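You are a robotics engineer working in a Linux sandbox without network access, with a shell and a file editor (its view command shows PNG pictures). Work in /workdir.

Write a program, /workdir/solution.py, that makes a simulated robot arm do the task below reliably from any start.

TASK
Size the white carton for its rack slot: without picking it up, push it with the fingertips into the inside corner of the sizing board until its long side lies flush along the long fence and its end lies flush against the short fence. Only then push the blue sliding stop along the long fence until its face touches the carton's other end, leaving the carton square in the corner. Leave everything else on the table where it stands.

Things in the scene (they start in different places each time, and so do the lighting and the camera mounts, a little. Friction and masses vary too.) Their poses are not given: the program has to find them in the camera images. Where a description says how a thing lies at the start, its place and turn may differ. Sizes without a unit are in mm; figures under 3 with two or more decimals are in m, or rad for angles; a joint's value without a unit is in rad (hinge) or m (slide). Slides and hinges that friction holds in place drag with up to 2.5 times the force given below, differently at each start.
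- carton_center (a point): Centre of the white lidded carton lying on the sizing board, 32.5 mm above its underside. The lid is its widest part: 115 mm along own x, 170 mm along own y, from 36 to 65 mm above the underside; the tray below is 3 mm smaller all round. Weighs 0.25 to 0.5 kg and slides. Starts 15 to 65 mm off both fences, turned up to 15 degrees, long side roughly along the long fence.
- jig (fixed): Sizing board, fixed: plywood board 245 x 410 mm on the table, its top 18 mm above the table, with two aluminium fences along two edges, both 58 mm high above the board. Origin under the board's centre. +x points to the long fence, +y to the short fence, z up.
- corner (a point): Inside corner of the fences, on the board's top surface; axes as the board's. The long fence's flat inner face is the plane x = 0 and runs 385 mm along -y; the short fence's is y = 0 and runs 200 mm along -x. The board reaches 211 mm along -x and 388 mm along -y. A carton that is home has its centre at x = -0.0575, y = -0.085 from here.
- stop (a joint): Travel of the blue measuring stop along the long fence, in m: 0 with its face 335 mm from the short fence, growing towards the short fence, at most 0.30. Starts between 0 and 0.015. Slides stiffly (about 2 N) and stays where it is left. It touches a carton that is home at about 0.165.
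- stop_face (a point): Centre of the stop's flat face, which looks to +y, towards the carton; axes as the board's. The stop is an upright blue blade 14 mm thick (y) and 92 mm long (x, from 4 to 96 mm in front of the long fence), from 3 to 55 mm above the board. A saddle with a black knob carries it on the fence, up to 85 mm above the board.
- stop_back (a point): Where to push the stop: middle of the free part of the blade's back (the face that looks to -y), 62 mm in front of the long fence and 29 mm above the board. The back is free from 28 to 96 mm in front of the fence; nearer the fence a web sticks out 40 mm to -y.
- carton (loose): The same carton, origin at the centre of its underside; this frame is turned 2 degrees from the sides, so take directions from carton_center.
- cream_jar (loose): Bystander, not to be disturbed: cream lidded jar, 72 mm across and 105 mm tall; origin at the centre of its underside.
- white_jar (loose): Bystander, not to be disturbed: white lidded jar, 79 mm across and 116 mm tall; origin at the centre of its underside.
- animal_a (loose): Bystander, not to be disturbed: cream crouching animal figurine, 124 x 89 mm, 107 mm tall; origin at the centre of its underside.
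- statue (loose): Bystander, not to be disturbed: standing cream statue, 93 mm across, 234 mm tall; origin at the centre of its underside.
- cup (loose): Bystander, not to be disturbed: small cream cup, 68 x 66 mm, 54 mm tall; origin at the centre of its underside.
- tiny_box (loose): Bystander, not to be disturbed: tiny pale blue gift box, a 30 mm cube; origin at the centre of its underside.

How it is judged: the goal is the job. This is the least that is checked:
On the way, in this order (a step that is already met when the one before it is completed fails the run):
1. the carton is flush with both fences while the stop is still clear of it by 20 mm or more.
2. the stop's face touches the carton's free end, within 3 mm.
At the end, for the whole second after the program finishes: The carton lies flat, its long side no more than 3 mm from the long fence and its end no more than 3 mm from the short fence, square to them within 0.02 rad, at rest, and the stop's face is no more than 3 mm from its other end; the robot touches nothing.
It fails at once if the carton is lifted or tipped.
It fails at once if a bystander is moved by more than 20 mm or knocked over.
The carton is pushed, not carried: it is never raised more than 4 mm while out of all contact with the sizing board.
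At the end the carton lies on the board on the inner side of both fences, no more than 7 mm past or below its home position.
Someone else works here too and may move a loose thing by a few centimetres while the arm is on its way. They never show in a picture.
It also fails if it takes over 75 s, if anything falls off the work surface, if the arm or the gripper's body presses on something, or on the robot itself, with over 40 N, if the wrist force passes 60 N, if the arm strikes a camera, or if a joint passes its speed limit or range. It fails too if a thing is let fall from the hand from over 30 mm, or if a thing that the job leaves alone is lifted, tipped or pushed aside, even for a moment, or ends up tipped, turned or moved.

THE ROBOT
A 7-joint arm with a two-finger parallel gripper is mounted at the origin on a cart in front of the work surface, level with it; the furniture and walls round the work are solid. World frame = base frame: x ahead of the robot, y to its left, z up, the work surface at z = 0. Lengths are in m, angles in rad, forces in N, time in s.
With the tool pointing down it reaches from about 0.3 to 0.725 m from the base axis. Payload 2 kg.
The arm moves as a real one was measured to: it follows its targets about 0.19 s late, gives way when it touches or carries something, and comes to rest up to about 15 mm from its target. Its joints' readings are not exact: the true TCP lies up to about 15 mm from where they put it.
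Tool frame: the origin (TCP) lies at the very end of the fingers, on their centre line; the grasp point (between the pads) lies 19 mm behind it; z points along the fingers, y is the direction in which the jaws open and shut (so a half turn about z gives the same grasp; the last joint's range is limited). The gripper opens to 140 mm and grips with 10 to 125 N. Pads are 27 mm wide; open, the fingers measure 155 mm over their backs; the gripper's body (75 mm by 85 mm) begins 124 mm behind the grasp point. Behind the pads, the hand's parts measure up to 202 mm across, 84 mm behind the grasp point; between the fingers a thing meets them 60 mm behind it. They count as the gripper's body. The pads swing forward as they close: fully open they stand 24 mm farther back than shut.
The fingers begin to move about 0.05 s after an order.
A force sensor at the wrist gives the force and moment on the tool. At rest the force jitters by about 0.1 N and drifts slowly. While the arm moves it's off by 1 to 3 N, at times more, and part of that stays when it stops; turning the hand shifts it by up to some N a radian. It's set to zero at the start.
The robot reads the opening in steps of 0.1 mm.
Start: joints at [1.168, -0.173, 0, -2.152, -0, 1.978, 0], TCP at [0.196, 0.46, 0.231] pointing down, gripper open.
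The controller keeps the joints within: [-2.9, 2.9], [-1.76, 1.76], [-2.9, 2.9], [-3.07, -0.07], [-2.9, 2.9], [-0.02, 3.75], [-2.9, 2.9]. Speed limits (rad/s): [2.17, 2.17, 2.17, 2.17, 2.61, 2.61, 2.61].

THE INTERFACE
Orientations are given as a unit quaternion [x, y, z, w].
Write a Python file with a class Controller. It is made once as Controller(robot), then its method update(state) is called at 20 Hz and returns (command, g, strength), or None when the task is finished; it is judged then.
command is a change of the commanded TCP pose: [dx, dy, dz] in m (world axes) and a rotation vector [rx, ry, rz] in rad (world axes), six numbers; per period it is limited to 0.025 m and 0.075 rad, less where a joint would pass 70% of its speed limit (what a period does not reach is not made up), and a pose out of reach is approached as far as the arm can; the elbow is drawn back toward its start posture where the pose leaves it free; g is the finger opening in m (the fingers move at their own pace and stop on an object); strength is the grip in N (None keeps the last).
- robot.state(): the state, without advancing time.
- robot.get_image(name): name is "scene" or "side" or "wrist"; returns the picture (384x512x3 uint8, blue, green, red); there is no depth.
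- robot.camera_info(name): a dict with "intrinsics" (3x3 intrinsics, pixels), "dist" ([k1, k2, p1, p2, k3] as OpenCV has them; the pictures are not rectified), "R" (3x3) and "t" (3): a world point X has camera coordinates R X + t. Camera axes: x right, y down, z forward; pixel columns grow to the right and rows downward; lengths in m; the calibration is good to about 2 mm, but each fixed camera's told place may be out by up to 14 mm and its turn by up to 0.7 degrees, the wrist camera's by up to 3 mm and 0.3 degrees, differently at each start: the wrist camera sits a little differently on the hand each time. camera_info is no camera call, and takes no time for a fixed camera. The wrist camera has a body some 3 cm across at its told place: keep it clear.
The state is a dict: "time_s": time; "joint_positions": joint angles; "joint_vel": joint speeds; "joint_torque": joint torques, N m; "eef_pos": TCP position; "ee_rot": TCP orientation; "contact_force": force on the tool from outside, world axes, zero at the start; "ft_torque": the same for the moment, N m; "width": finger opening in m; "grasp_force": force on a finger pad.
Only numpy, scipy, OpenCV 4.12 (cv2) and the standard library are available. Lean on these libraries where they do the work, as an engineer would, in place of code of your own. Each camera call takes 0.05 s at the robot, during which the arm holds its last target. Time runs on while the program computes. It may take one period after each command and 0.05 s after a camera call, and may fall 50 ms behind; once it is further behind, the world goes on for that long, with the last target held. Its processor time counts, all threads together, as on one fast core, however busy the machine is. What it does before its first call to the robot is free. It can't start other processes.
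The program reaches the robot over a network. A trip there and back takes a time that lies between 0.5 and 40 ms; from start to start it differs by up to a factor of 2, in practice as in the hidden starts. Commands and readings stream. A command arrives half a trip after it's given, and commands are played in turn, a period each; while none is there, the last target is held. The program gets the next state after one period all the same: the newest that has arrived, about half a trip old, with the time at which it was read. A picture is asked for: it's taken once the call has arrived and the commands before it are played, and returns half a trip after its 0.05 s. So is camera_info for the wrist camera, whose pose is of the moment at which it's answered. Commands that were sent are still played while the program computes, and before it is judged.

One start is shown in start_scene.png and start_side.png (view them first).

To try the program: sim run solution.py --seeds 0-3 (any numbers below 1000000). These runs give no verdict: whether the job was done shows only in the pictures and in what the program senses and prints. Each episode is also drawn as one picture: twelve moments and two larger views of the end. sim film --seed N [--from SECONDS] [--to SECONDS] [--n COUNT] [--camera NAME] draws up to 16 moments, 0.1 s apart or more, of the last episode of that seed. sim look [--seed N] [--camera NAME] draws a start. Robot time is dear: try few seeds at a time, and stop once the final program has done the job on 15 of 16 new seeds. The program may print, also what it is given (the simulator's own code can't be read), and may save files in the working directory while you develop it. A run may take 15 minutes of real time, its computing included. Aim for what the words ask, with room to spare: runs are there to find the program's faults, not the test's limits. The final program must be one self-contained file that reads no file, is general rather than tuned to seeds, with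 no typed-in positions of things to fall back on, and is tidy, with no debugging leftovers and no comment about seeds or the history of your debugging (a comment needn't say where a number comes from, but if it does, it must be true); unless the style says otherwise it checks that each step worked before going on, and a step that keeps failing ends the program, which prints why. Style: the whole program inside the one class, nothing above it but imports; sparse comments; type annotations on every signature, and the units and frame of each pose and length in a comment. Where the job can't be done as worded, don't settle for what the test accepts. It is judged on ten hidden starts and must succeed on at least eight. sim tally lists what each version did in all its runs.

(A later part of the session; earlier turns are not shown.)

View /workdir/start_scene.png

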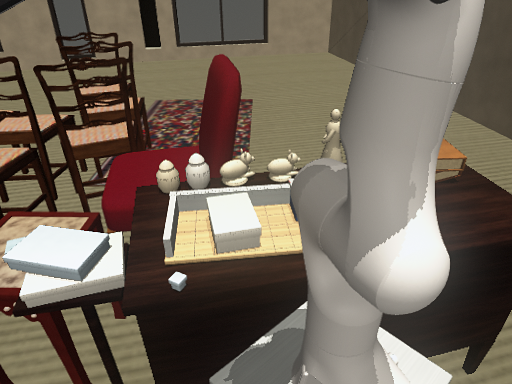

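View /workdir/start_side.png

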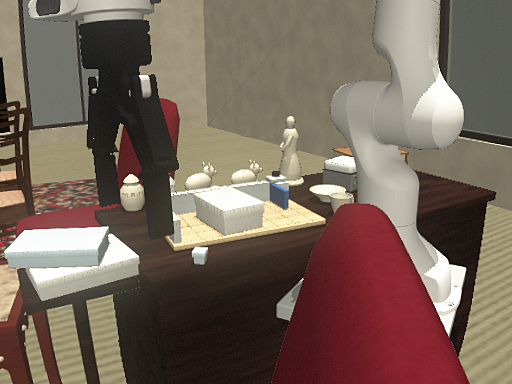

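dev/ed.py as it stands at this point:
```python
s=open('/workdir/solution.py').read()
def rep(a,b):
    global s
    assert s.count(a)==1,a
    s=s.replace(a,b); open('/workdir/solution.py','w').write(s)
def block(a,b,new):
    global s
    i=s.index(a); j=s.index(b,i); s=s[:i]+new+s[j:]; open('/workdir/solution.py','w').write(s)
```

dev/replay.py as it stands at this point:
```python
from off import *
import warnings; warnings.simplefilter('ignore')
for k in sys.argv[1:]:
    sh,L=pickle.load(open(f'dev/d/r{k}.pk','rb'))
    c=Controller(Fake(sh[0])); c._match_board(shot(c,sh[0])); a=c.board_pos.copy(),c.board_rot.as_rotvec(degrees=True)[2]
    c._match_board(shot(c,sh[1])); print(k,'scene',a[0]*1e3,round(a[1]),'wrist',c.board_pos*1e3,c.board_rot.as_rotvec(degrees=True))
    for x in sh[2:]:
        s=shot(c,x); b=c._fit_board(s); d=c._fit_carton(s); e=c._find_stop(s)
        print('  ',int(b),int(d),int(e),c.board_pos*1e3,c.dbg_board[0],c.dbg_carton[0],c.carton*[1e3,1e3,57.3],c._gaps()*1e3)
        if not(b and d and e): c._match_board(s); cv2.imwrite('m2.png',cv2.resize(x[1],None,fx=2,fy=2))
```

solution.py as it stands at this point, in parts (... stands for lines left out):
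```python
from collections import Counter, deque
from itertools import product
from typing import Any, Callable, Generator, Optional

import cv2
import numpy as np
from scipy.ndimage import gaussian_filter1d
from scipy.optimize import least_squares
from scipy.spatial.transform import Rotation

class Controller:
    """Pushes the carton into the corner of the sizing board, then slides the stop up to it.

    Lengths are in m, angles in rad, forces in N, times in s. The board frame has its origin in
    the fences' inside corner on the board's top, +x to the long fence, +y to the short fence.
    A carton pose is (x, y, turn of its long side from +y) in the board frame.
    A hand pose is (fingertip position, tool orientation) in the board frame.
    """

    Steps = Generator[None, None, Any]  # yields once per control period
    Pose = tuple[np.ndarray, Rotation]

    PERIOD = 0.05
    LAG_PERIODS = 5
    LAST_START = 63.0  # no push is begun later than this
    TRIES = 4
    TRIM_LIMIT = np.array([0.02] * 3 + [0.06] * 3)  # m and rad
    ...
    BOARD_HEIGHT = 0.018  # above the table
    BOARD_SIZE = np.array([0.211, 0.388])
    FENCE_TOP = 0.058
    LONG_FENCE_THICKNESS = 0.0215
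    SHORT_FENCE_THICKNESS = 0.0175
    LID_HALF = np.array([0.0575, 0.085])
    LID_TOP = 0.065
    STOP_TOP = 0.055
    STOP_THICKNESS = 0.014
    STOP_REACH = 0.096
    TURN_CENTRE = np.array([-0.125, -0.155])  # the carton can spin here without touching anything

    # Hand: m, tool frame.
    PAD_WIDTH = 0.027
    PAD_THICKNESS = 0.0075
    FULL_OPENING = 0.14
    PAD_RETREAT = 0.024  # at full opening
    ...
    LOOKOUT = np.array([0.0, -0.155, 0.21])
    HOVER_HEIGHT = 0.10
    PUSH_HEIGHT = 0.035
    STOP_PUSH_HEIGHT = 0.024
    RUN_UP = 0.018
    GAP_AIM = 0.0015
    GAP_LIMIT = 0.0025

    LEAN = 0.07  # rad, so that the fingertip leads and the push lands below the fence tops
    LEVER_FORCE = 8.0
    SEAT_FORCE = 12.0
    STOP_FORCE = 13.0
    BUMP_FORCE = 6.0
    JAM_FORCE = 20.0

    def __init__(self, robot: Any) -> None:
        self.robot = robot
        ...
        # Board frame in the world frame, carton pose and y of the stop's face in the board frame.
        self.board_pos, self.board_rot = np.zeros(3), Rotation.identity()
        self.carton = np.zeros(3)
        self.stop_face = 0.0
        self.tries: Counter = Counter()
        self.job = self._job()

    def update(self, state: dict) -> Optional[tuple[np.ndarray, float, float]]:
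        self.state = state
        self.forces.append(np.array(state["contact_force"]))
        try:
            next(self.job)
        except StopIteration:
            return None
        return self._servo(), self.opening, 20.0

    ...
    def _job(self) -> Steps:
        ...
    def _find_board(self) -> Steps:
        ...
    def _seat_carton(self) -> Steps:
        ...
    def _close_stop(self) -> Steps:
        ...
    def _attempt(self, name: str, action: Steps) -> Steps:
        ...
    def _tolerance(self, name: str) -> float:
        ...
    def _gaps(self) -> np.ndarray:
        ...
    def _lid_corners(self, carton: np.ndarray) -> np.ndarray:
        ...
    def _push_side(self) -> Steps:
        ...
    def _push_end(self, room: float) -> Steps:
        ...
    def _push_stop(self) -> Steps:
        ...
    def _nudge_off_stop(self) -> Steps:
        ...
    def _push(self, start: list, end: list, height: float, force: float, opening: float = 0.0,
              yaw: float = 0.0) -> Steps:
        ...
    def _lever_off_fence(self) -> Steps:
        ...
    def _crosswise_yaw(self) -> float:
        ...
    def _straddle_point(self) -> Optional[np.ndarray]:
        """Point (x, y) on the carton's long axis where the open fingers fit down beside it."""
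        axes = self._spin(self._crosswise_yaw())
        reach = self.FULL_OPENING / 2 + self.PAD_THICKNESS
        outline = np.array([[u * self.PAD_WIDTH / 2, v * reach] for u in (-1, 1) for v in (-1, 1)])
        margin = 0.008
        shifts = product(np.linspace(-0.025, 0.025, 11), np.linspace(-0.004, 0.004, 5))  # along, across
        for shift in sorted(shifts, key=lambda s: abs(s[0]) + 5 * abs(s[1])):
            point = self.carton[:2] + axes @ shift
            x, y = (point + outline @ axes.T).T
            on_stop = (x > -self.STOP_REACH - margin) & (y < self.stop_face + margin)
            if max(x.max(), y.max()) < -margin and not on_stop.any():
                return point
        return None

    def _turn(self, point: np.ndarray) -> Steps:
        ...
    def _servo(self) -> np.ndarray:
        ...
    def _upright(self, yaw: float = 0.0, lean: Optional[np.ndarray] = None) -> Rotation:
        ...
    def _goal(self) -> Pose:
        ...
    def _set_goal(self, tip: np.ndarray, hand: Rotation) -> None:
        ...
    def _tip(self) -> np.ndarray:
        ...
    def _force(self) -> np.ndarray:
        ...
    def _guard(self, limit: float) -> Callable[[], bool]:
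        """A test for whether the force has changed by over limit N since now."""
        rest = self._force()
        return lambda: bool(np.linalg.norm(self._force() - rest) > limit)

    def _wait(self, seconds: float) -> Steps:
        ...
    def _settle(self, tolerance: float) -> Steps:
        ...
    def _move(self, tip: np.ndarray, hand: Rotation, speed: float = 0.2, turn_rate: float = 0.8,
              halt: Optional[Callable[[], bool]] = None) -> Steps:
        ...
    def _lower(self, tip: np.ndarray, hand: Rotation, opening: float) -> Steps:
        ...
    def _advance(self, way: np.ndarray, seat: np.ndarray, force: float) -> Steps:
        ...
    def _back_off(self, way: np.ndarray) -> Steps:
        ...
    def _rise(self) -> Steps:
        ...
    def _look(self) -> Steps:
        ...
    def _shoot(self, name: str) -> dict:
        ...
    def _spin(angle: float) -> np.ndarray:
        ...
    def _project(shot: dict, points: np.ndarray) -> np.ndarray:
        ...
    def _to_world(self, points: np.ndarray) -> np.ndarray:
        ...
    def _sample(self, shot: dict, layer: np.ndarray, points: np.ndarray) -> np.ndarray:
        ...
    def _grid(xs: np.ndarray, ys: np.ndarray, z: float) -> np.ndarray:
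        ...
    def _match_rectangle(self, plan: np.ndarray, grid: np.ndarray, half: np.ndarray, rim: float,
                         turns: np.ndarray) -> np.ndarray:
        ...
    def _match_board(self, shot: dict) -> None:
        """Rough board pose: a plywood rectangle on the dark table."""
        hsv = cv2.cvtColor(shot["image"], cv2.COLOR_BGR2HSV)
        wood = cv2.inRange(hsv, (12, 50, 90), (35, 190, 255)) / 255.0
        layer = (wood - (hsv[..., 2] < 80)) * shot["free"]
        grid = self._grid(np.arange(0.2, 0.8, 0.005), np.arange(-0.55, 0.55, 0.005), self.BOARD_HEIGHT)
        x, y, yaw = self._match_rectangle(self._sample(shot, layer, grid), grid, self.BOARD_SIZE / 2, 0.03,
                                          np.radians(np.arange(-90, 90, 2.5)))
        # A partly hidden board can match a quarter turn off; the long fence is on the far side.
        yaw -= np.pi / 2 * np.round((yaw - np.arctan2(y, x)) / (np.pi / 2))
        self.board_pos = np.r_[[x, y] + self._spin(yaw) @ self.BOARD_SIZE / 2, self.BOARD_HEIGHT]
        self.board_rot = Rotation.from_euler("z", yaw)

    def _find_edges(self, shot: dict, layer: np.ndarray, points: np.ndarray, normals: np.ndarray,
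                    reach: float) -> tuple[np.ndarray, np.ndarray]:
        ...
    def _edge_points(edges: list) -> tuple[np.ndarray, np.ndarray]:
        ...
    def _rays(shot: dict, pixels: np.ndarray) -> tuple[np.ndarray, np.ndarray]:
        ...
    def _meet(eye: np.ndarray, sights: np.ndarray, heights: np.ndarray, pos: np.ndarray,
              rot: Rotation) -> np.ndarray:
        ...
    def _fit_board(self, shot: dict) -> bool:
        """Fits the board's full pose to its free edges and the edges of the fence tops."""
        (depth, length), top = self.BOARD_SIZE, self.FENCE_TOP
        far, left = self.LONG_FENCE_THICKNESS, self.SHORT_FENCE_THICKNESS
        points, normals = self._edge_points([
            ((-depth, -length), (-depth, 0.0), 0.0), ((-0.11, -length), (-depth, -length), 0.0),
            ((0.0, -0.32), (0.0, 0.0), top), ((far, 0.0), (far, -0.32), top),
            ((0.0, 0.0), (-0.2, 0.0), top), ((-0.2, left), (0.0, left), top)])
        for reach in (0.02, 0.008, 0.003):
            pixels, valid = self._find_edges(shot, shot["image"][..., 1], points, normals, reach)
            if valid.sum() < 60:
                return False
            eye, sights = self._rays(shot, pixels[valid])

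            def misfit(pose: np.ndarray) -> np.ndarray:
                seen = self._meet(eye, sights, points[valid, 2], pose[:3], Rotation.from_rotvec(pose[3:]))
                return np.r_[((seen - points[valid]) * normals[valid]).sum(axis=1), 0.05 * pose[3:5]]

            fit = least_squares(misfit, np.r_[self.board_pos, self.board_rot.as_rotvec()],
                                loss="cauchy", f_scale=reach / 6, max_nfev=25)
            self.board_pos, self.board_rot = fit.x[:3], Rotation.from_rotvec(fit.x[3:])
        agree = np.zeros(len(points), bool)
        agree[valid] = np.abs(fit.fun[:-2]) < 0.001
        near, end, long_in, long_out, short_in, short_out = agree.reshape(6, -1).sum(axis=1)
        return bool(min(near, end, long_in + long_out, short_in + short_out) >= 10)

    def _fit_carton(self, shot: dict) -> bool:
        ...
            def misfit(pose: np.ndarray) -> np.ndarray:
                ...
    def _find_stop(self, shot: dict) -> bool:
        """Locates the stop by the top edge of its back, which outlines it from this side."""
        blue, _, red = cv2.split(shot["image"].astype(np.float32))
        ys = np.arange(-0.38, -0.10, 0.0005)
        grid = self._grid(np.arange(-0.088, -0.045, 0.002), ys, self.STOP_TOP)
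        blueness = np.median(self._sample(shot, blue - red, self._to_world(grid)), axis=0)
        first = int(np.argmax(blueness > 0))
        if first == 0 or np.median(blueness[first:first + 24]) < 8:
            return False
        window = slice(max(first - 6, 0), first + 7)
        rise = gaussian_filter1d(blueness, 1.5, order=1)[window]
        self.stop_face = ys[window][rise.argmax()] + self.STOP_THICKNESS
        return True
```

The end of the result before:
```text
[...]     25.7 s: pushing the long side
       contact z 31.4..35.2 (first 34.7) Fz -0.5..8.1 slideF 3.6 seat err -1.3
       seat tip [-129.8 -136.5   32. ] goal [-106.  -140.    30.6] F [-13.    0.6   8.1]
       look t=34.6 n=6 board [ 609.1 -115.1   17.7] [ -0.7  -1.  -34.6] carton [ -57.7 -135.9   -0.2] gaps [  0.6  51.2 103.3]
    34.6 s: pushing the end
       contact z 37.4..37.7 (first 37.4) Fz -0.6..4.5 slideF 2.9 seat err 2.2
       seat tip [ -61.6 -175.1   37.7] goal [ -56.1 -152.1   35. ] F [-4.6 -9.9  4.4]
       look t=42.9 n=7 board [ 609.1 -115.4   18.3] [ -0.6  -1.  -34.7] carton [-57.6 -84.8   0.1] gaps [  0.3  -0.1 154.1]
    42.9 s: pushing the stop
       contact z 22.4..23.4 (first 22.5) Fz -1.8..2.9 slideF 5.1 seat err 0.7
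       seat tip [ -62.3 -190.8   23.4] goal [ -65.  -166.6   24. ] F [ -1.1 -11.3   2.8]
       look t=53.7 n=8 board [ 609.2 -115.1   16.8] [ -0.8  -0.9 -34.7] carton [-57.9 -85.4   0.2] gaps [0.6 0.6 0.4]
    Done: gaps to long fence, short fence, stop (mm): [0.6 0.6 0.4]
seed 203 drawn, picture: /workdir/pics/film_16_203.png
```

```bash
cd /workdir; cat > dev/e7.py <<'E'
from ed import *
rep("np.array([-0.125, -0.155])  # the carton can spin here without touching anything","np.array([-0.116, -0.155])  # room to spin between fences, stop and board edge")
block("        first = int(np.argmax(blueness","        rise = gauss",'''        smooth = gaussian_filter1d(blueness, 6)
        wood = np.flatnonzero(blueness[:smooth.argmax()] < 0)
        if smooth.max() < 10 or len(wood) == 0:
            return False
        window = slice(max(wood[-1] - 5, 0), wood[-1] + 7)
''')
rep("""        return bool(min(near, end, long_in + long_out, short_in + short_out) >= 10)""","""        on_table = abs(self.board_pos[2] - self.BOARD_HEIGHT) < 0.025
        return bool(on_table and min(near, end, long_in + long_out, short_in + short_out) >= 10)""")
rep("""        return lambda: bool(np.linalg.norm(self._force() - rest) > limit)
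""","""
        def exceeded() -> bool:
            return bool(np.linalg.norm(self._force() - rest) > limit)

        return exceeded
""")
rep("""        shifts = product(np.linspace(-0.025, 0.025, 11), np.linspace(-0.004, 0.004, 5))  # along, across
        for shift in sorted(shifts, key=lambda s: abs(s[0]) + 5 * abs(s[1])):
""","""        # Shifts along and across the carton; farther along, a pad would slip off its end.
        shifts = self._grid(np.linspace(-0.025, 0.025, 11), np.linspace(-0.004, 0.004, 5), 0.0)
        shifts = shifts[..., :2].reshape(-1, 2)
        for shift in shifts[np.argsort(np.abs(shifts) @ [1, 5])]:
""")
rep("from itertools import product\n","")
rep("""        return self._servo(), self.opening, 20.0
""","""        return self._servo(), self.opening, self.STRENGTH
""")
rep("    LEVER_FORCE = 8.0\n","\n    # Forces: N.\n    STRENGTH = 20.0\n    LEVER_FORCE = 8.0\n")
rep("""    def update(self, state: dict) -> Optional[tuple[np.ndarray, float, float]]:
""","""    def update(self, state: dict) -> Optional[tuple[np.ndarray, float, float]]:
        \"\"\"Pose change (m and rad, world axes), finger opening (m) and strength (N); None at the end.\"\"\"
""")
rep("    # Motion\n","    # Motion; tip is a TCP position in m and way a unit direction, both in the board frame.\n")
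rep("    # Vision\n","    # Vision; lengths are in m, in the board frame unless the world frame is named.\n")
rep("A hand pose is (fingertip position, tool orientation) in the board frame.","A hand pose is (TCP position, tool orientation) in the board frame.")
rep("""        grid = self._grid(np.arange(0.2, 0.8, 0.005)""","""        # The arm's reach in the world frame.
        grid = self._grid(np.arange(0.2, 0.8, 0.005)""")
rep("# The arm's reach in the world frame.","# Search area: the work surface ahead of the robot, world frame.")
rep("""        for reach in (0.02, 0.008, 0.003):
""","""        for reach in (0.02, 0.008, 0.003):  # pose: position (m), rotation vector (rad), world frame
""")
E
python3 dev/e7.py; python3 dev/replay.py 1 25 203 | cut -c1-150; cat solution.py; awk 'length>112' solution.py
```

```text
1 scene [596.71 -41.14  18.  ] -22 wrist [611.71 -91.14  18.  ] [  0.    0.  -22.5]
   1 1 1 [611.21 -90.1   19.68] [24 30 29 30 30 30] [30 30 29 30] [-127.36 -155.75   -7.73] [81.81 79.25 79.29]
   1 1 1 [611.45 -89.59  20.22] [30 30 14 29 30 30] [ 5 30 29 30] [ -57.77 -145.75   -0.12] [ 0.45 60.88 95.62]
   1 1 1 [611.54 -88.71  18.92] [30 30 16 28 12 30] [25 30 30  2] [-58.57 -85.79  -0.  ] [  1.08   0.79 156.71]
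   1 1 1 [611.65 -88.9   19.93] [30 30 10 23 12 30] [ 2 30 30  3] [-58.55 -85.29  -0.13] [1.25 0.42 0.58]
25 scene [563.21 -48.07  18.  ] -32 wrist [593.21 -83.07  18.  ] [  0.    0.  -32.5]
   1 1 1 [589.57 -82.65  19.3 ] [30 30 30 28 30 30] [30 30 30 30] [-110.18 -154.86   -8.58] [66.   79.39 86.01]
   1 1 1 [589.79 -82.16  20.36] [30 30 30 27 30 30] [30 30 30 30] [-108.31 -154.25   -8.63] [64.22 78.84 86.58]
   1 1 1 [589.99 -81.93  19.71] [30 30 13 27 30 30] [30 30 30 30] [ -57.98 -147.17   -0.03] [  0.52  62.2  101.3 ]
   1 1 1 [589.83 -82.19  20.69] [30 30 14 27 12 30] [30 30 21 17] [-59.31 -85.48   0.01] [  1.83   0.49 163.01]
   1 1 1 [589.96 -82.22  20.11] [30 30  9 23 12 30] [30 30 30 14] [-59.2  -85.46  -0.22] [ 2.03  0.69 -0.19]
203 scene [628.21 -78.07  18.  ] -32 wrist [ 607.69 -116.6    18.  ] [  0.   0. -35.]
   1 1 1 [ 608.77 -115.86   17.64] [20 30 30 27 30 30] [28 30 30 30] [-117.37  -79.4   -89.01] [ 33.38  23.38 185.64]
   1 1 1 [ 608.97 -115.32   17.27] [28 30 29 27 30 30] [30 26 17 30] [-100.73 -106.16  -67.38] [ 44.38  85.79 132.56]
   1 1 1 [ 609.07 -115.31   17.97] [30 30 30 28 30 30] [30 21 24 17] [-118.71 -139.97   -5.87] [70.2  61.29 93.6 ]
   1 1 1 [ 609.14 -115.06   17.71] [30 30 13 27 30 30] [13 30 30 30] [ -57.71 -135.94   -0.25] [  0.58  51.19 103.31]
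   1 1 1 [ 609.08 -115.42   18.28] [30 30 14 28 13 30] [ 8 30 29  0] [-57.6  -84.79   0.12] [  0.28  -0.09 154.09]
   1 1 1 [ 609.17 -115.08   16.83] [30 30  9 23 12 30] [17 30 29  0] [-57.87 -85.44   0.19] [0.65 0.63 0.37]
from collections import Counter, deque
from typing import Any, Callable, Generator, Optional

import cv2
import numpy as np
from scipy.ndimage import gaussian_filter1d
from scipy.optimize import least_squares
from scipy.spatial.transform import Rotation


class Controller:
    """Pushes the carton into the corner of the sizing board, then slides the stop up to it.

    Lengths are in m, angles in rad, forces in N, times in s. The board frame has its origin in
    the fences' inside corner on the board's top, +x to the long fence, +y to the short fence.
    A carton pose is (x, y, turn of its long side from +y) in the board frame.
    A hand pose is (TCP position, tool orientation) in the board frame.
    """

    Steps = Generator[None, None, Any]  # yields once per control period
    Pose = tuple[np.ndarray, Rotation]

    PERIOD = 0.05
    LAG_PERIODS = 5
    LAST_START = 63.0  # no push is begun later than this
    TRIES = 4
    TRIM_LIMIT = np.array([0.02] * 3 + [0.06] * 3)  # m and rad

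    # Geometry: m, board frame.
    BOARD_HEIGHT = 0.018  # above the table
    BOARD_SIZE = np.array([0.211, 0.388])
    FENCE_TOP = 0.058
    LONG_FENCE_THICKNESS = 0.0215
    SHORT_FENCE_THICKNESS = 0.0175
    LID_HALF = np.array([0.0575, 0.085])
    LID_TOP = 0.065
    STOP_TOP = 0.055
    STOP_THICKNESS = 0.014
    STOP_REACH = 0.096
    TURN_CENTRE = np.array([-0.116, -0.155])  # room to spin between fences, stop and board edge

    # Hand: m, tool frame.
    PAD_WIDTH = 0.027
    PAD_THICKNESS = 0.0075
    FULL_OPENING = 0.14
    PAD_RETREAT = 0.024  # at full opening

    # Fingertip places and clearances: m, board frame.
    LOOKOUT = np.array([0.0, -0.155, 0.21])
    HOVER_HEIGHT = 0.10
    PUSH_HEIGHT = 0.035
    STOP_PUSH_HEIGHT = 0.024
    RUN_UP = 0.018
    GAP_AIM = 0.0015
    GAP_LIMIT = 0.0025

    LEAN = 0.07  # rad, so that the fingertip leads and the push lands below the fence tops

    # Forces: N.
    STRENGTH = 20.0
    LEVER_FORCE = 8.0
    SEAT_FORCE = 12.0
    STOP_FORCE = 13.0
    BUMP_FORCE = 6.0
    JAM_FORCE = 20.0

    def __init__(self, robot: Any) -> None:
        self.robot = robot
        self.state = robot.state()
        self.opening = 0.0  # m
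        # Tool poses in the world frame: the one wanted and the one last commanded.
        self.goal_pos = np.array(self.state["eef_pos"])
        self.goal_rot = Rotation.from_quat(self.state["ee_rot"])
        self.sent_pos, self.sent_rot = self.goal_pos, self.goal_rot
        self.goals = deque([(self.goal_pos, self.goal_rot)], maxlen=self.LAG_PERIODS + 1)
        self.trim = np.zeros(6)  # m and rad, world axes: makes up for the arm's resting error
        self.pushing = False  # the trim is held while contact may keep the tool from its goal
        self.forces = deque([np.zeros(3)], maxlen=3)  # N, world axes
        # Board frame in the world frame, carton pose and y of the stop's face in the board frame.
        self.board_pos, self.board_rot = np.zeros(3), Rotation.identity()
        self.carton = np.zeros(3)
        self.stop_face = 0.0
        self.tries: Counter = Counter()
        self.job = self._job()

    def update(self, state: dict) -> Optional[tuple[np.ndarray, float, float]]:
        """Pose change (m and rad, world axes), finger opening (m) and strength (N); None at the end."""
        self.state = state
        self.forces.append(np.array(state["contact_force"]))
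        try:
            next(self.job)
        except StopIteration:
            return None
        return self._servo(), self.opening, self.STRENGTH

    # The job

    def _job(self) -> Steps:
        try:
            yield from self._find_board()
            yield from self._seat_carton()
            yield from self._close_stop()
            print("Done: gaps to long fence, short fence, stop (mm):", np.round(self._gaps() * 1e3, 1))
        except RuntimeError as reason:
            print(f"Gave up: {reason}")

    def _find_board(self) -> Steps:
        self._match_board(self._shoot("scene"))
        yield from self._move(self.LOOKOUT + [0.0, 0.0, 0.06], self._upright(), speed=0.3)
        yield from self._wait(0.3)
        self._match_board(self._shoot("wrist"))
        yield from self._look()

    def _seat_carton(self) -> Steps:
        while True:
            long_gap, end_gap, room = self._gaps()
            if abs(self.carton[2]) > np.radians(35):
                point = self._straddle_point()
                if point is None:
                    yield from self._attempt("clearing the short fence", self._lever_off_fence())
                else:
                    yield from self._attempt("turning the carton", self._turn(point))
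            elif room < 0.036:
                yield from self._attempt("clearing the stop", self._nudge_off_stop())
            elif long_gap > self._tolerance("pushing the long side"):
                yield from self._attempt("pushing the long side", self._push_side())
            elif end_gap > self._tolerance("pushing the end"):
                yield from self._attempt("pushing the end", self._push_end(room))
            else:
                return

    def _close_stop(self) -> Steps:
        while True:
            long_gap, end_gap, stop_gap = self._gaps()
            if long_gap > self.GAP_LIMIT:
                yield from self._attempt("pushing the long side", self._push_side())
            elif max(end_gap, stop_gap) > self._tolerance("pushing the stop"):
                yield from self._attempt("pushing the stop", self._push_stop())
            else:
                return

    def _attempt(self, name: str, action: Steps) -> Steps:
        if self.tries[name] >= self.TRIES:
            raise RuntimeError(f"{name} did not work in {self.TRIES} tries")
        if self.state["time_s"] > self.LAST_START:
            raise RuntimeError(f"no time left for {name}")
        self.tries[name] += 1
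        print(f"{self.state['time_s']:.1f} s: {name}")
        yield from action
        yield from self._rise()
        yield from self._look()

    def _tolerance(self, name: str) -> float:
        """Gap in m that still calls for a push; wider once time or tries run short."""
        unhurried = self.state["time_s"] < self.LAST_START - 15 and self.tries[name] < self.TRIES - 1
        return self.GAP_AIM if unhurried else self.GAP_LIMIT

    def _gaps(self) -> np.ndarray:
        """Widest gap to the long and the short fence, narrowest gap to the stop's face, in m."""
        x, y = np.sort(self._lid_corners(self.carton), axis=0).T
        return np.array([-x[2], -y[2], y[0] - self.stop_face])

    def _lid_corners(self, carton: np.ndarray) -> np.ndarray:
        """Corners (x, y) in m, board frame, clockwise."""
        signs = np.array([[1, 1], [1, -1], [-1, -1], [-1, 1]])
        return carton[:2] + (signs * self.LID_HALF) @ self._spin(carton[2]).T

    # Pushes; every position is in m in the board frame.

    def _push_side(self) -> Steps:
        front = self.PAD_WIDTH / 2
        start = [self._lid_corners(self.carton)[:, 0].min() - front - self.RUN_UP, self.carton[1]]
        end = [-2 * self.LID_HALF[0] - front, self.carton[1]]
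        yield from self._push(start, end, self.PUSH_HEIGHT, self.SEAT_FORCE, opening=0.06)

    def _push_end(self, room: float) -> Steps:
        """Path and pad both slant towards the long fence, to keep the carton on it."""
        slant = 0.07  # rad
        x = self.carton[0] - 0.005
        y = self.stop_face + room - min(self.PAD_THICKNESS + self.RUN_UP, room / 2)
        home = -2 * self.LID_HALF[1] - self.PAD_THICKNESS
        yield from self._push([x, y], [x + slant * (home - y), home], self.PUSH_HEIGHT, self.SEAT_FORCE, yaw=-slant)

    def _push_stop(self) -> Steps:
        behind = self.STOP_THICKNESS + self.PAD_THICKNESS
        start = [-0.065, self.stop_face - behind - self.RUN_UP]
        end = [-0.065, -2 * self.LID_HALF[1] - behind]
        yield from self._push(start, end, self.STOP_PUSH_HEIGHT, self.STOP_FORCE)

    def _nudge_off_stop(self) -> Steps:
        """Makes room for the fingers by pushing the part of the end that the stop leaves free."""
        x = min(self.carton[0], -self.STOP_REACH - self.PAD_WIDTH / 2 - 0.008)
        rear = self._lid_corners(self.carton)[:, 1].min() - self.PAD_THICKNESS
        start = np.array([x, rear - self.RUN_UP, self.PUSH_HEIGHT])
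        end = np.array([x, self.stop_face + 0.055, self.PUSH_HEIGHT])
        way = np.array([0.0, 1.0, 0.0])
        hand = self._upright(lean=way)
        if (yield from self._lower(start, hand, 0.0)):
            yield from self._move(end, hand, speed=0.05, halt=self._guard(self.SEAT_FORCE))
            yield from self._wait(0.25)
            yield from self._back_off(way)

    def _push(self, start: list, end: list, height: float, force: float, opening: float = 0.0,
              yaw: float = 0.0) -> Steps:
        """Pushes from start until the force tells of a firm seat, which is expected at end."""
        first, last = np.r_[start, height], np.r_[end, height]
        way = (last - first) / np.linalg.norm(last - first)
        hand = self._upright(yaw, lean=way)
        if (yield from self._lower(first, hand, opening)):
            yield from self._advance(way, last, force)
            yield from self._back_off(way)

    def _lever_off_fence(self) -> Steps:
        """Opens a gap at the short fence: holds the carton's end to the long fence and swings it."""
        ahead, aside = np.array([1.0, 0.0, 0.0]), np.array([0.0, -1.0, 0.0])
        front = self.PAD_WIDTH / 2
        outer_end = self.carton[:2] - self.LID_HALF[1] * self._spin(self._crosswise_yaw())[:, 0]
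        x = self._lid_corners(self.carton)[:, 0].min() - front - self.RUN_UP
        start = np.array([x, outer_end[1] - 0.015, self.PUSH_HEIGHT])
        hand = self._upright(lean=ahead)
        if not (yield from self._lower(start, hand, 0.0)):
            return
        rest = self._force()
        yield from self._advance(ahead, np.r_[-2 * self.LID_HALF[1] - front, start[1:]], self.LEVER_FORCE)
        for _ in range(round(0.07 / 0.03 / self.PERIOD)):
            slack = self.LEVER_FORCE - (rest - self._force()) @ ahead
            velocity = 0.03 * aside + np.clip(0.004 * slack, -0.02, 0.01) * ahead  # m/s
            self._set_goal(self._goal()[0] + velocity * self.PERIOD, hand)
            yield
        yield from self._back_off(ahead)

    def _crosswise_yaw(self) -> float:
        """Direction of the carton's long side from the board's +x, in rad."""
        return self.carton[2] - np.copysign(np.pi / 2, self.carton[2])

    def _straddle_point(self) -> Optional[np.ndarray]:
        """Point (x, y) on the carton's long axis where the open fingers fit down beside it."""
        axes = self._spin(self._crosswise_yaw())
        reach = self.FULL_OPENING / 2 + self.PAD_THICKNESS
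        outline = np.array([[u * self.PAD_WIDTH / 2, v * reach] for u in (-1, 1) for v in (-1, 1)])
        margin = 0.008
        # Shifts along and across the carton; farther along, a pad would slip off its end.
        shifts = self._grid(np.linspace(-0.025, 0.025, 11), np.linspace(-0.004, 0.004, 5), 0.0)
        shifts = shifts[..., :2].reshape(-1, 2)
        for shift in shifts[np.argsort(np.abs(shifts) @ [1, 5])]:
            point = self.carton[:2] + axes @ shift
            x, y = (point + outline @ axes.T).T
            on_stop = (x > -self.STOP_REACH - margin) & (y < self.stop_face + margin)
            if max(x.max(), y.max()) < -margin and not on_stop.any():
                return point
        return None

    def _turn(self, point: np.ndarray) -> Steps:
        """Turns the carton lengthwise between the wide-open fingers, which never close on it."""
        yaw, turn = self._crosswise_yaw(), -self.carton[2]
        play = np.copysign(np.radians(23), turn)  # the hand turns this far before both pads push
        offset = point - self.carton[:2]
        if not (yield from self._lower(np.r_[point, self.PUSH_HEIGHT], self._upright(yaw), self.FULL_OPENING)):
            return
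        jammed = self._guard(self.JAM_FORCE)
        legs = [(np.array([self.carton[0], self.TURN_CENTRE[1]]), 0.0, 0.0),
                (self.TURN_CENTRE, turn / 4, play),
                (self.TURN_CENTRE, turn, play),
                (self.TURN_CENTRE, turn, 0.0)]
        for centre, turned, lead in legs:
            tip = np.r_[centre + self._spin(turned) @ offset, self.PUSH_HEIGHT - self.PAD_RETREAT]
            if not (yield from self._move(tip, self._upright(yaw + turned + lead), 0.06, 0.7, jammed)):
                yield from self._move(self._tip(), self._upright(yaw + turned), 0.06, 0.7)
                break
        yield from self._wait(0.2)

    # Motion; tip is a TCP position in m and way a unit direction, both in the board frame.

    def _servo(self) -> np.ndarray:
        """Next change of the commanded pose: m and rad, world axes."""
        self.goals.append((self.goal_pos, self.goal_rot))
        due_pos, due_rot = self.goals[0]
        actual_rot = Rotation.from_quat(self.state["ee_rot"])
< truncated lines 297-332 >
...axis=0))

    def _guard(self, limit: float) -> Callable[[], bool]:
        """A test for whether the force has changed by over limit N since now."""
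        rest = self._force()

        def exceeded() -> bool:
            return bool(np.linalg.norm(self._force() - rest) > limit)

        return exceeded

    def _wait(self, seconds: float) -> Steps:
        for _ in range(round(seconds / self.PERIOD)):
            yield

    def _settle(self, tolerance: float) -> Steps:
        """Waits, a second or so at most, until the TCP rests within tolerance m of its goal."""
        yield from self._wait(0.25)
        for _ in range(20):
            near = np.linalg.norm(self.goal_pos - self.state["eef_pos"]) < tolerance
            if near and np.abs(self.state["joint_vel"]).max() < 0.03:
                return
            yield

    def _move(self, tip: np.ndarray, hand: Rotation, speed: float = 0.2, turn_rate: float = 0.8,
              halt: Optional[Callable[[], bool]] = None) -> Steps:
        """Straight move at a mean speed (m/s) and turn rate (rad/s); False if halt cut it short."""
        first, first_hand = self._goal()
        turn = (hand * first_hand.inv()).as_rotvec()
        seconds = max(np.linalg.norm(tip - first) / speed, np.linalg.norm(turn) / turn_rate, 0.3)
        for phase in np.linspace(0.0, 1.0, int(np.ceil(seconds / self.PERIOD)) + 1)[1:]:
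            if halt is not None and halt():
                return False
            share = phase * phase * (3 - 2 * phase)
            self._set_goal(first + share * (tip - first), Rotation.from_rotvec(share * turn) * first_hand)
            yield
        return True

    def _lower(self, tip: np.ndarray, hand: Rotation, opening: float) -> Steps:
        """Brings the fingertips down from above to tip; False if they land on something."""
        self.opening = opening
        retreat = self.PAD_RETREAT * (opening / self.FULL_OPENING) ** 2
        yield from self._move(np.r_[tip[:2], self.HOVER_HEIGHT - retreat], hand)
        yield from self._settle(0.003)
        bumped = self._guard(self.BUMP_FORCE)
        if (yield from self._move(tip - [0.0, 0.0, retreat], hand, speed=0.06, halt=bumped)):
            yield from self._wait(0.2)
        if bumped():
            print("The fingers met something on the way down.")
            self._set_goal(self._tip(), hand)
            return False
        self.pushing = True
        return True

    def _advance(self, way: np.ndarray, seat: np.ndarray, force: float) -> Steps:
        """Advances along way until that takes force N near seat (m, board frame), or jams before."""
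        tip, hand = self._goal()
        rest = self._force()
        speed = 0.0  # m/s
        while (tip - seat) @ way < 0.05:
            remaining = (seat - self._tip()) @ way
            if (rest - self._force()) @ way > (force if remaining < 0.012 else force + 5.0):
                return
            speed = min(speed + 0.015, np.clip(2.0 * remaining, 0.018, 0.07))
            tip = tip + speed * self.PERIOD * way
            self._set_goal(tip, hand)
            yield

    def _back_off(self, way: np.ndarray) -> Steps:
        """Leaves the contact level, so that the fingers cannot drag the carton up."""
        tip, hand = self._goal()
        contact = self._tip()
        tip = tip - ((tip - contact) @ way) * way
        for _ in range(15):
            if (contact - self._tip()) @ way > 0.003:
                return
            tip = tip - 0.04 * self.PERIOD * way
            self._set_goal(tip, hand)
            yield

    def _rise(self) -> Steps:
        self.pushing = False
        tip, hand = self._goal()
        yield from self._move(np.r_[tip[:2], self.HOVER_HEIGHT + 0.01], hand, speed=0.13)

    # Vision; lengths are in m, in the board frame unless the world frame is named.

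    def _look(self) -> Steps:
        """Measures board, carton and stop from above, trying slightly different viewpoints."""
        for shift in ([0.0, 0.0, 0.0], [0.0, 0.02, 0.03], [-0.02, 0.04, 0.06]):
            self.opening = 0.0
            yield from self._move(self.LOOKOUT + shift, self._upright())
            yield from self._settle(0.015)
            shot = self._shoot("wrist")
            if self._fit_board(shot) and self._fit_carton(shot) and self._find_stop(shot):
                return
            self._match_board(shot)
        raise RuntimeError("the wrist camera could not make out the board, the carton and the stop")

    def _shoot(self, name: str) -> dict:
        """Camera calibration with the picture, and a mask of what the shut fingers leave free."""
        shot = {key: np.array(value, float) for key, value in self.robot.camera_info(name).items()}
        shot["image"] = self.robot.get_image(name)
        shot["free"] = np.ones(shot["image"].shape[:2], np.float32)
        if name == "wrist":
            tip_u, tip_v = self._project(shot, np.array(self.state["eef_pos"]))
            v, u = np.indices(shot["free"].shape)
            shot["free"][v > tip_v - 22 + 0.6 * np.abs(u - tip_u)] = 0.0
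        return shot

    @staticmethod
    def _spin(angle: float) -> np.ndarray:
        return np.array([[np.cos(angle), -np.sin(angle)], [np.sin(angle), np.cos(angle)]])

    @staticmethod
    def _project(shot: dict, points: np.ndarray) -> np.ndarray:
        """Pixels of points given in m in the world frame."""
        pixels, _ = cv2.projectPoints(points.reshape(-1, 3), cv2.Rodrigues(shot["R"])[0], shot["t"],
                                      shot["intrinsics"], shot["dist"])
        return pixels.reshape(points.shape[:-1] + (2,))

    def _to_world(self, points: np.ndarray) -> np.ndarray:
        return self.board_pos + points @ self.board_rot.as_matrix().T

    def _sample(self, shot: dict, layer: np.ndarray, points: np.ndarray) -> np.ndarray:
        """Values of an image layer at a grid of points (m, world frame); zero outside the picture."""
        pixels = self._project(shot, points).astype(np.float32)
        return cv2.remap(layer.astype(np.float32), pixels, None, cv2.INTER_LINEAR)

    @staticmethod
    def _grid(xs: np.ndarray, ys: np.ndarray, z: float) -> np.ndarray:
        return np.stack(np.meshgrid(xs, ys, [z], indexing="ij"), axis=-1)[:, :, 0]

    def _match_rectangle(self, plan: np.ndarray, grid: np.ndarray, half: np.ndarray, rim: float,
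                         turns: np.ndarray) -> np.ndarray:
        """Pose (x, y, turn), in the grid's frame, of the rectangle most above its rim in plan."""
        step = grid[1, 0, 0] - grid[0, 0, 0]
        count = int((np.linalg.norm(half) + rim) / step)
        span = np.arange(-count, count + 1) * step
        cells = self._grid(span, span, 0.0)[..., :2]
        best_score, best = -np.inf, np.zeros(3)
        for turn in turns:
            outside = (np.abs(cells @ self._spin(turn)) - half).max(axis=-1)
            kernel = np.clip(-outside / step, -1.0, 1.0) * (outside < rim)
            scores = cv2.filter2D(plan, -1, kernel.astype(np.float32), borderType=cv2.BORDER_CONSTANT)
            _, score, _, (column, row) = cv2.minMaxLoc(scores)
            if score > best_score:
                best_score, best = score, np.r_[grid[row, column, :2], turn]
        return best

    def _match_board(self, shot: dict) -> None:
        """Rough board pose: a plywood rectangle on the dark table."""
        hsv = cv2.cvtColor(shot["image"], cv2.COLOR_BGR2HSV)
        wood = cv2.inRange(hsv, (12, 50, 90), (35, 190, 255)) / 255.0
        layer = (wood - (hsv[..., 2] < 80)) * shot["free"]
        # Search area: the work surface ahead of the robot, world frame.
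        grid = self._grid(np.arange(0.2, 0.8, 0.005), np.arange(-0.55, 0.55, 0.005), self.BOARD_HEIGHT)
        x, y, yaw = self._match_rectangle(self._sample(shot, layer, grid), grid, self.BOARD_SIZE / 2, 0.03,
                                          np.radians(np.arange(-90, 90, 2.5)))
        # A partly hidden board can match a quarter turn off; the long fence is on the far side.
        yaw -= np.pi / 2 * np.round((yaw - np.arctan2(y, x)) / (np.pi / 2))
        self.board_pos = np.r_[[x, y] + self._spin(yaw) @ self.BOARD_SIZE / 2, self.BOARD_HEIGHT]
        self.board_rot = Rotation.from_euler("z", yaw)

    def _find_edges(self, shot: dict, layer: np.ndarray, points: np.ndarray, normals: np.ndarray,
                    reach: float) -> tuple[np.ndarray, np.ndarray]:
        """Steepest fall in layer within reach m along each normal (board frame): pixels, validity."""
        steps = np.linspace(-reach, reach, 2 * round(reach / 0.0005) + 1)
        rays = self._to_world(points[:, None] + steps[None, :, None] * normals[:, None])
        fall = -gaussian_filter1d(self._sample(shot, layer, rays), 1.5, axis=1, order=1, mode="nearest")
        peak = np.clip(fall.argmax(axis=1), 1, len(steps) - 2)
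        before, top, after = (fall[np.arange(len(peak)), peak + k] for k in (-1, 0, 1))
        fraction = np.clip((before - after) / np.minimum(2 * (before - 2 * top + after), -1e-6), -1, 1)
        found = points + (steps[peak] + fraction * (steps[1] - steps[0]))[:, None] * normals
        valid = (top > 4.0) & (self._sample(shot, shot["free"], rays).min(axis=1) > 0.99)
        return self._project(shot, self._to_world(found)), valid

    @staticmethod
    def _edge_points(edges: list) -> tuple[np.ndarray, np.ndarray]:
        """Points along level edges (start, end, height in m) and the normals to their left."""
        points, normals = [], []
        for start, end, height in edges:
            along = np.subtract(end, start)
            points += [np.r_[start + share * along, height] for share in np.linspace(0.04, 0.96, 30)]
            normals += [np.array([-along[1], along[0], 0.0]) / np.linalg.norm(along)] * 30
        return np.array(points), np.array(normals)

    @staticmethod
    def _rays(shot: dict, pixels: np.ndarray) -> tuple[np.ndarray, np.ndarray]:
        """Camera centre (m) and the pixels' lines of sight, world frame."""
        ideal = cv2.undistortPoints(pixels[:, None], shot["intrinsics"], shot["dist"])[:, 0]
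        return -shot["R"].T @ shot["t"], np.c_[ideal, np.ones(len(ideal))] @ shot["R"]

    @staticmethod
    def _meet(eye: np.ndarray, sights: np.ndarray, heights: np.ndarray, pos: np.ndarray,
              rot: Rotation) -> np.ndarray:
        """Where world lines of sight reach the given heights, in m in the frame (pos, rot)."""
        eye, sights = rot.inv().apply(eye - pos), rot.inv().apply(sights)
        return eye + ((heights - eye[2]) / sights[:, 2])[:, None] * sights

    def _fit_board(self, shot: dict) -> bool:
        """Fits the board's full pose to its free edges and the edges of the fence tops."""
        (depth, length), top = self.BOARD_SIZE, self.FENCE_TOP
        far, left = self.LONG_FENCE_THICKNESS, self.SHORT_FENCE_THICKNESS
        points, normals = self._edge_points([
            ((-depth, -length), (-depth, 0.0), 0.0), ((-0.11, -length), (-depth, -length), 0.0),
            ((0.0, -0.32), (0.0, 0.0), top), ((far, 0.0), (far, -0.32), top),
            ((0.0, 0.0), (-0.2, 0.0), top), ((-0.2, left), (0.0, left), top)])
        for reach in (0.02, 0.008, 0.003):  # pose: position (m), rotation vector (rad), world frame
            pixels, valid = self._find_edges(shot, shot["image"][..., 1], points, normals, reach)
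            if valid.sum() < 60:
                return False
            eye, sights = self._rays(shot, pixels[valid])

            def misfit(pose: np.ndarray) -> np.ndarray:
                seen = self._meet(eye, sights, points[valid, 2], pose[:3], Rotation.from_rotvec(pose[3:]))
                return np.r_[((seen - points[valid]) * normals[valid]).sum(axis=1), 0.05 * pose[3:5]]

            fit = least_squares(misfit, np.r_[self.board_pos, self.board_rot.as_rotvec()],
                                loss="cauchy", f_scale=reach / 6, max_nfev=25)
            self.board_pos, self.board_rot = fit.x[:3], Rotation.from_rotvec(fit.x[3:])
        agree = np.zeros(len(points), bool)
        agree[valid] = np.abs(fit.fun[:-2]) < 0.001
        near, end, long_in, long_out, short_in, short_out = agree.reshape(6, -1).sum(axis=1)
        on_table = abs(self.board_pos[2] - self.BOARD_HEIGHT) < 0.025
        return bool(on_table and min(near, end, long_in + long_out, short_in + short_out) >= 10)

    def _fit_carton(self, shot: dict) -> bool:
        """Finds the white lid, then fits the carton's pose to the lid's edges."""
        hsv = cv2.cvtColor(shot["image"], cv2.COLOR_BGR2HSV)
        white = np.clip((70.0 - hsv[..., 1]) / 20.0, 0.0, 1.0) * np.clip((hsv[..., 2] - 70.0) / 70.0, 0.0, 1.0)
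        grid = self._grid(np.arange(-0.27, 0.0, 0.003), np.arange(-0.36, 0.0, 0.003), self.LID_TOP)
        plan = self._sample(shot, white, self._to_world(grid))
        carton = self._match_rectangle(plan, grid, self.LID_HALF, 0.012, np.radians(np.arange(-90, 90, 3)))
        for reach in (0.01, 0.005, 0.003):
            corners = self._lid_corners(carton)
            points, normals = self._edge_points(
                [(corners[i], corners[(i + 1) % 4], self.LID_TOP) for i in range(4)])
            pixels, valid = self._find_edges(shot, shot["image"].min(axis=2), points, normals, reach)
            if valid.sum() < 30:
                return False
            seen = self._meet(*self._rays(shot, pixels[valid]), self.LID_TOP, self.board_pos, self.board_rot)

            def misfit(pose: np.ndarray) -> np.ndarray:
                local = (seen[:, :2] - pose[:2]) @ self._spin(pose[2])
                return (np.abs(local) - self.LID_HALF).max(axis=1)

            fit = least_squares(misfit, carton, loss="cauchy", f_scale=reach / 6, max_nfev=25)
            carton = fit.x
        self.carton = np.r_[carton[:2], (carton[2] + np.pi / 2) % np.pi - np.pi / 2]
        agree = np.zeros(len(points), bool)
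        agree[valid] = np.abs(fit.fun) < 0.0012
        sides, ends = agree.reshape(2, 2, -1).sum(axis=(0, 2))
        return bool(min(sides, ends) >= 15)

    def _find_stop(self, shot: dict) -> bool:
        """Locates the stop by the top edge of its back, which outlines it from this side."""
        blue, _, red = cv2.split(shot["image"].astype(np.float32))
        ys = np.arange(-0.38, -0.10, 0.0005)
        grid = self._grid(np.arange(-0.088, -0.045, 0.002), ys, self.STOP_TOP)
        blueness = np.median(self._sample(shot, blue - red, self._to_world(grid)), axis=0)
        smooth = gaussian_filter1d(blueness, 6)
        wood = np.flatnonzero(blueness[:smooth.argmax()] < 0)
        if smooth.max() < 10 or len(wood) == 0:
            return False
        window = slice(max(wood[-1] - 5, 0), wood[-1] + 7)
        rise = gaussian_filter1d(blueness, 1.5, order=1)[window]
        self.stop_face = ys[window][rise.argmax()] + self.STOP_THICKNESS
        return True
        yield from self._push([x, y], [x + slant * (home - y), home], self.PUSH_HEIGHT, self.SEAT_FORCE, yaw=-slant)
```

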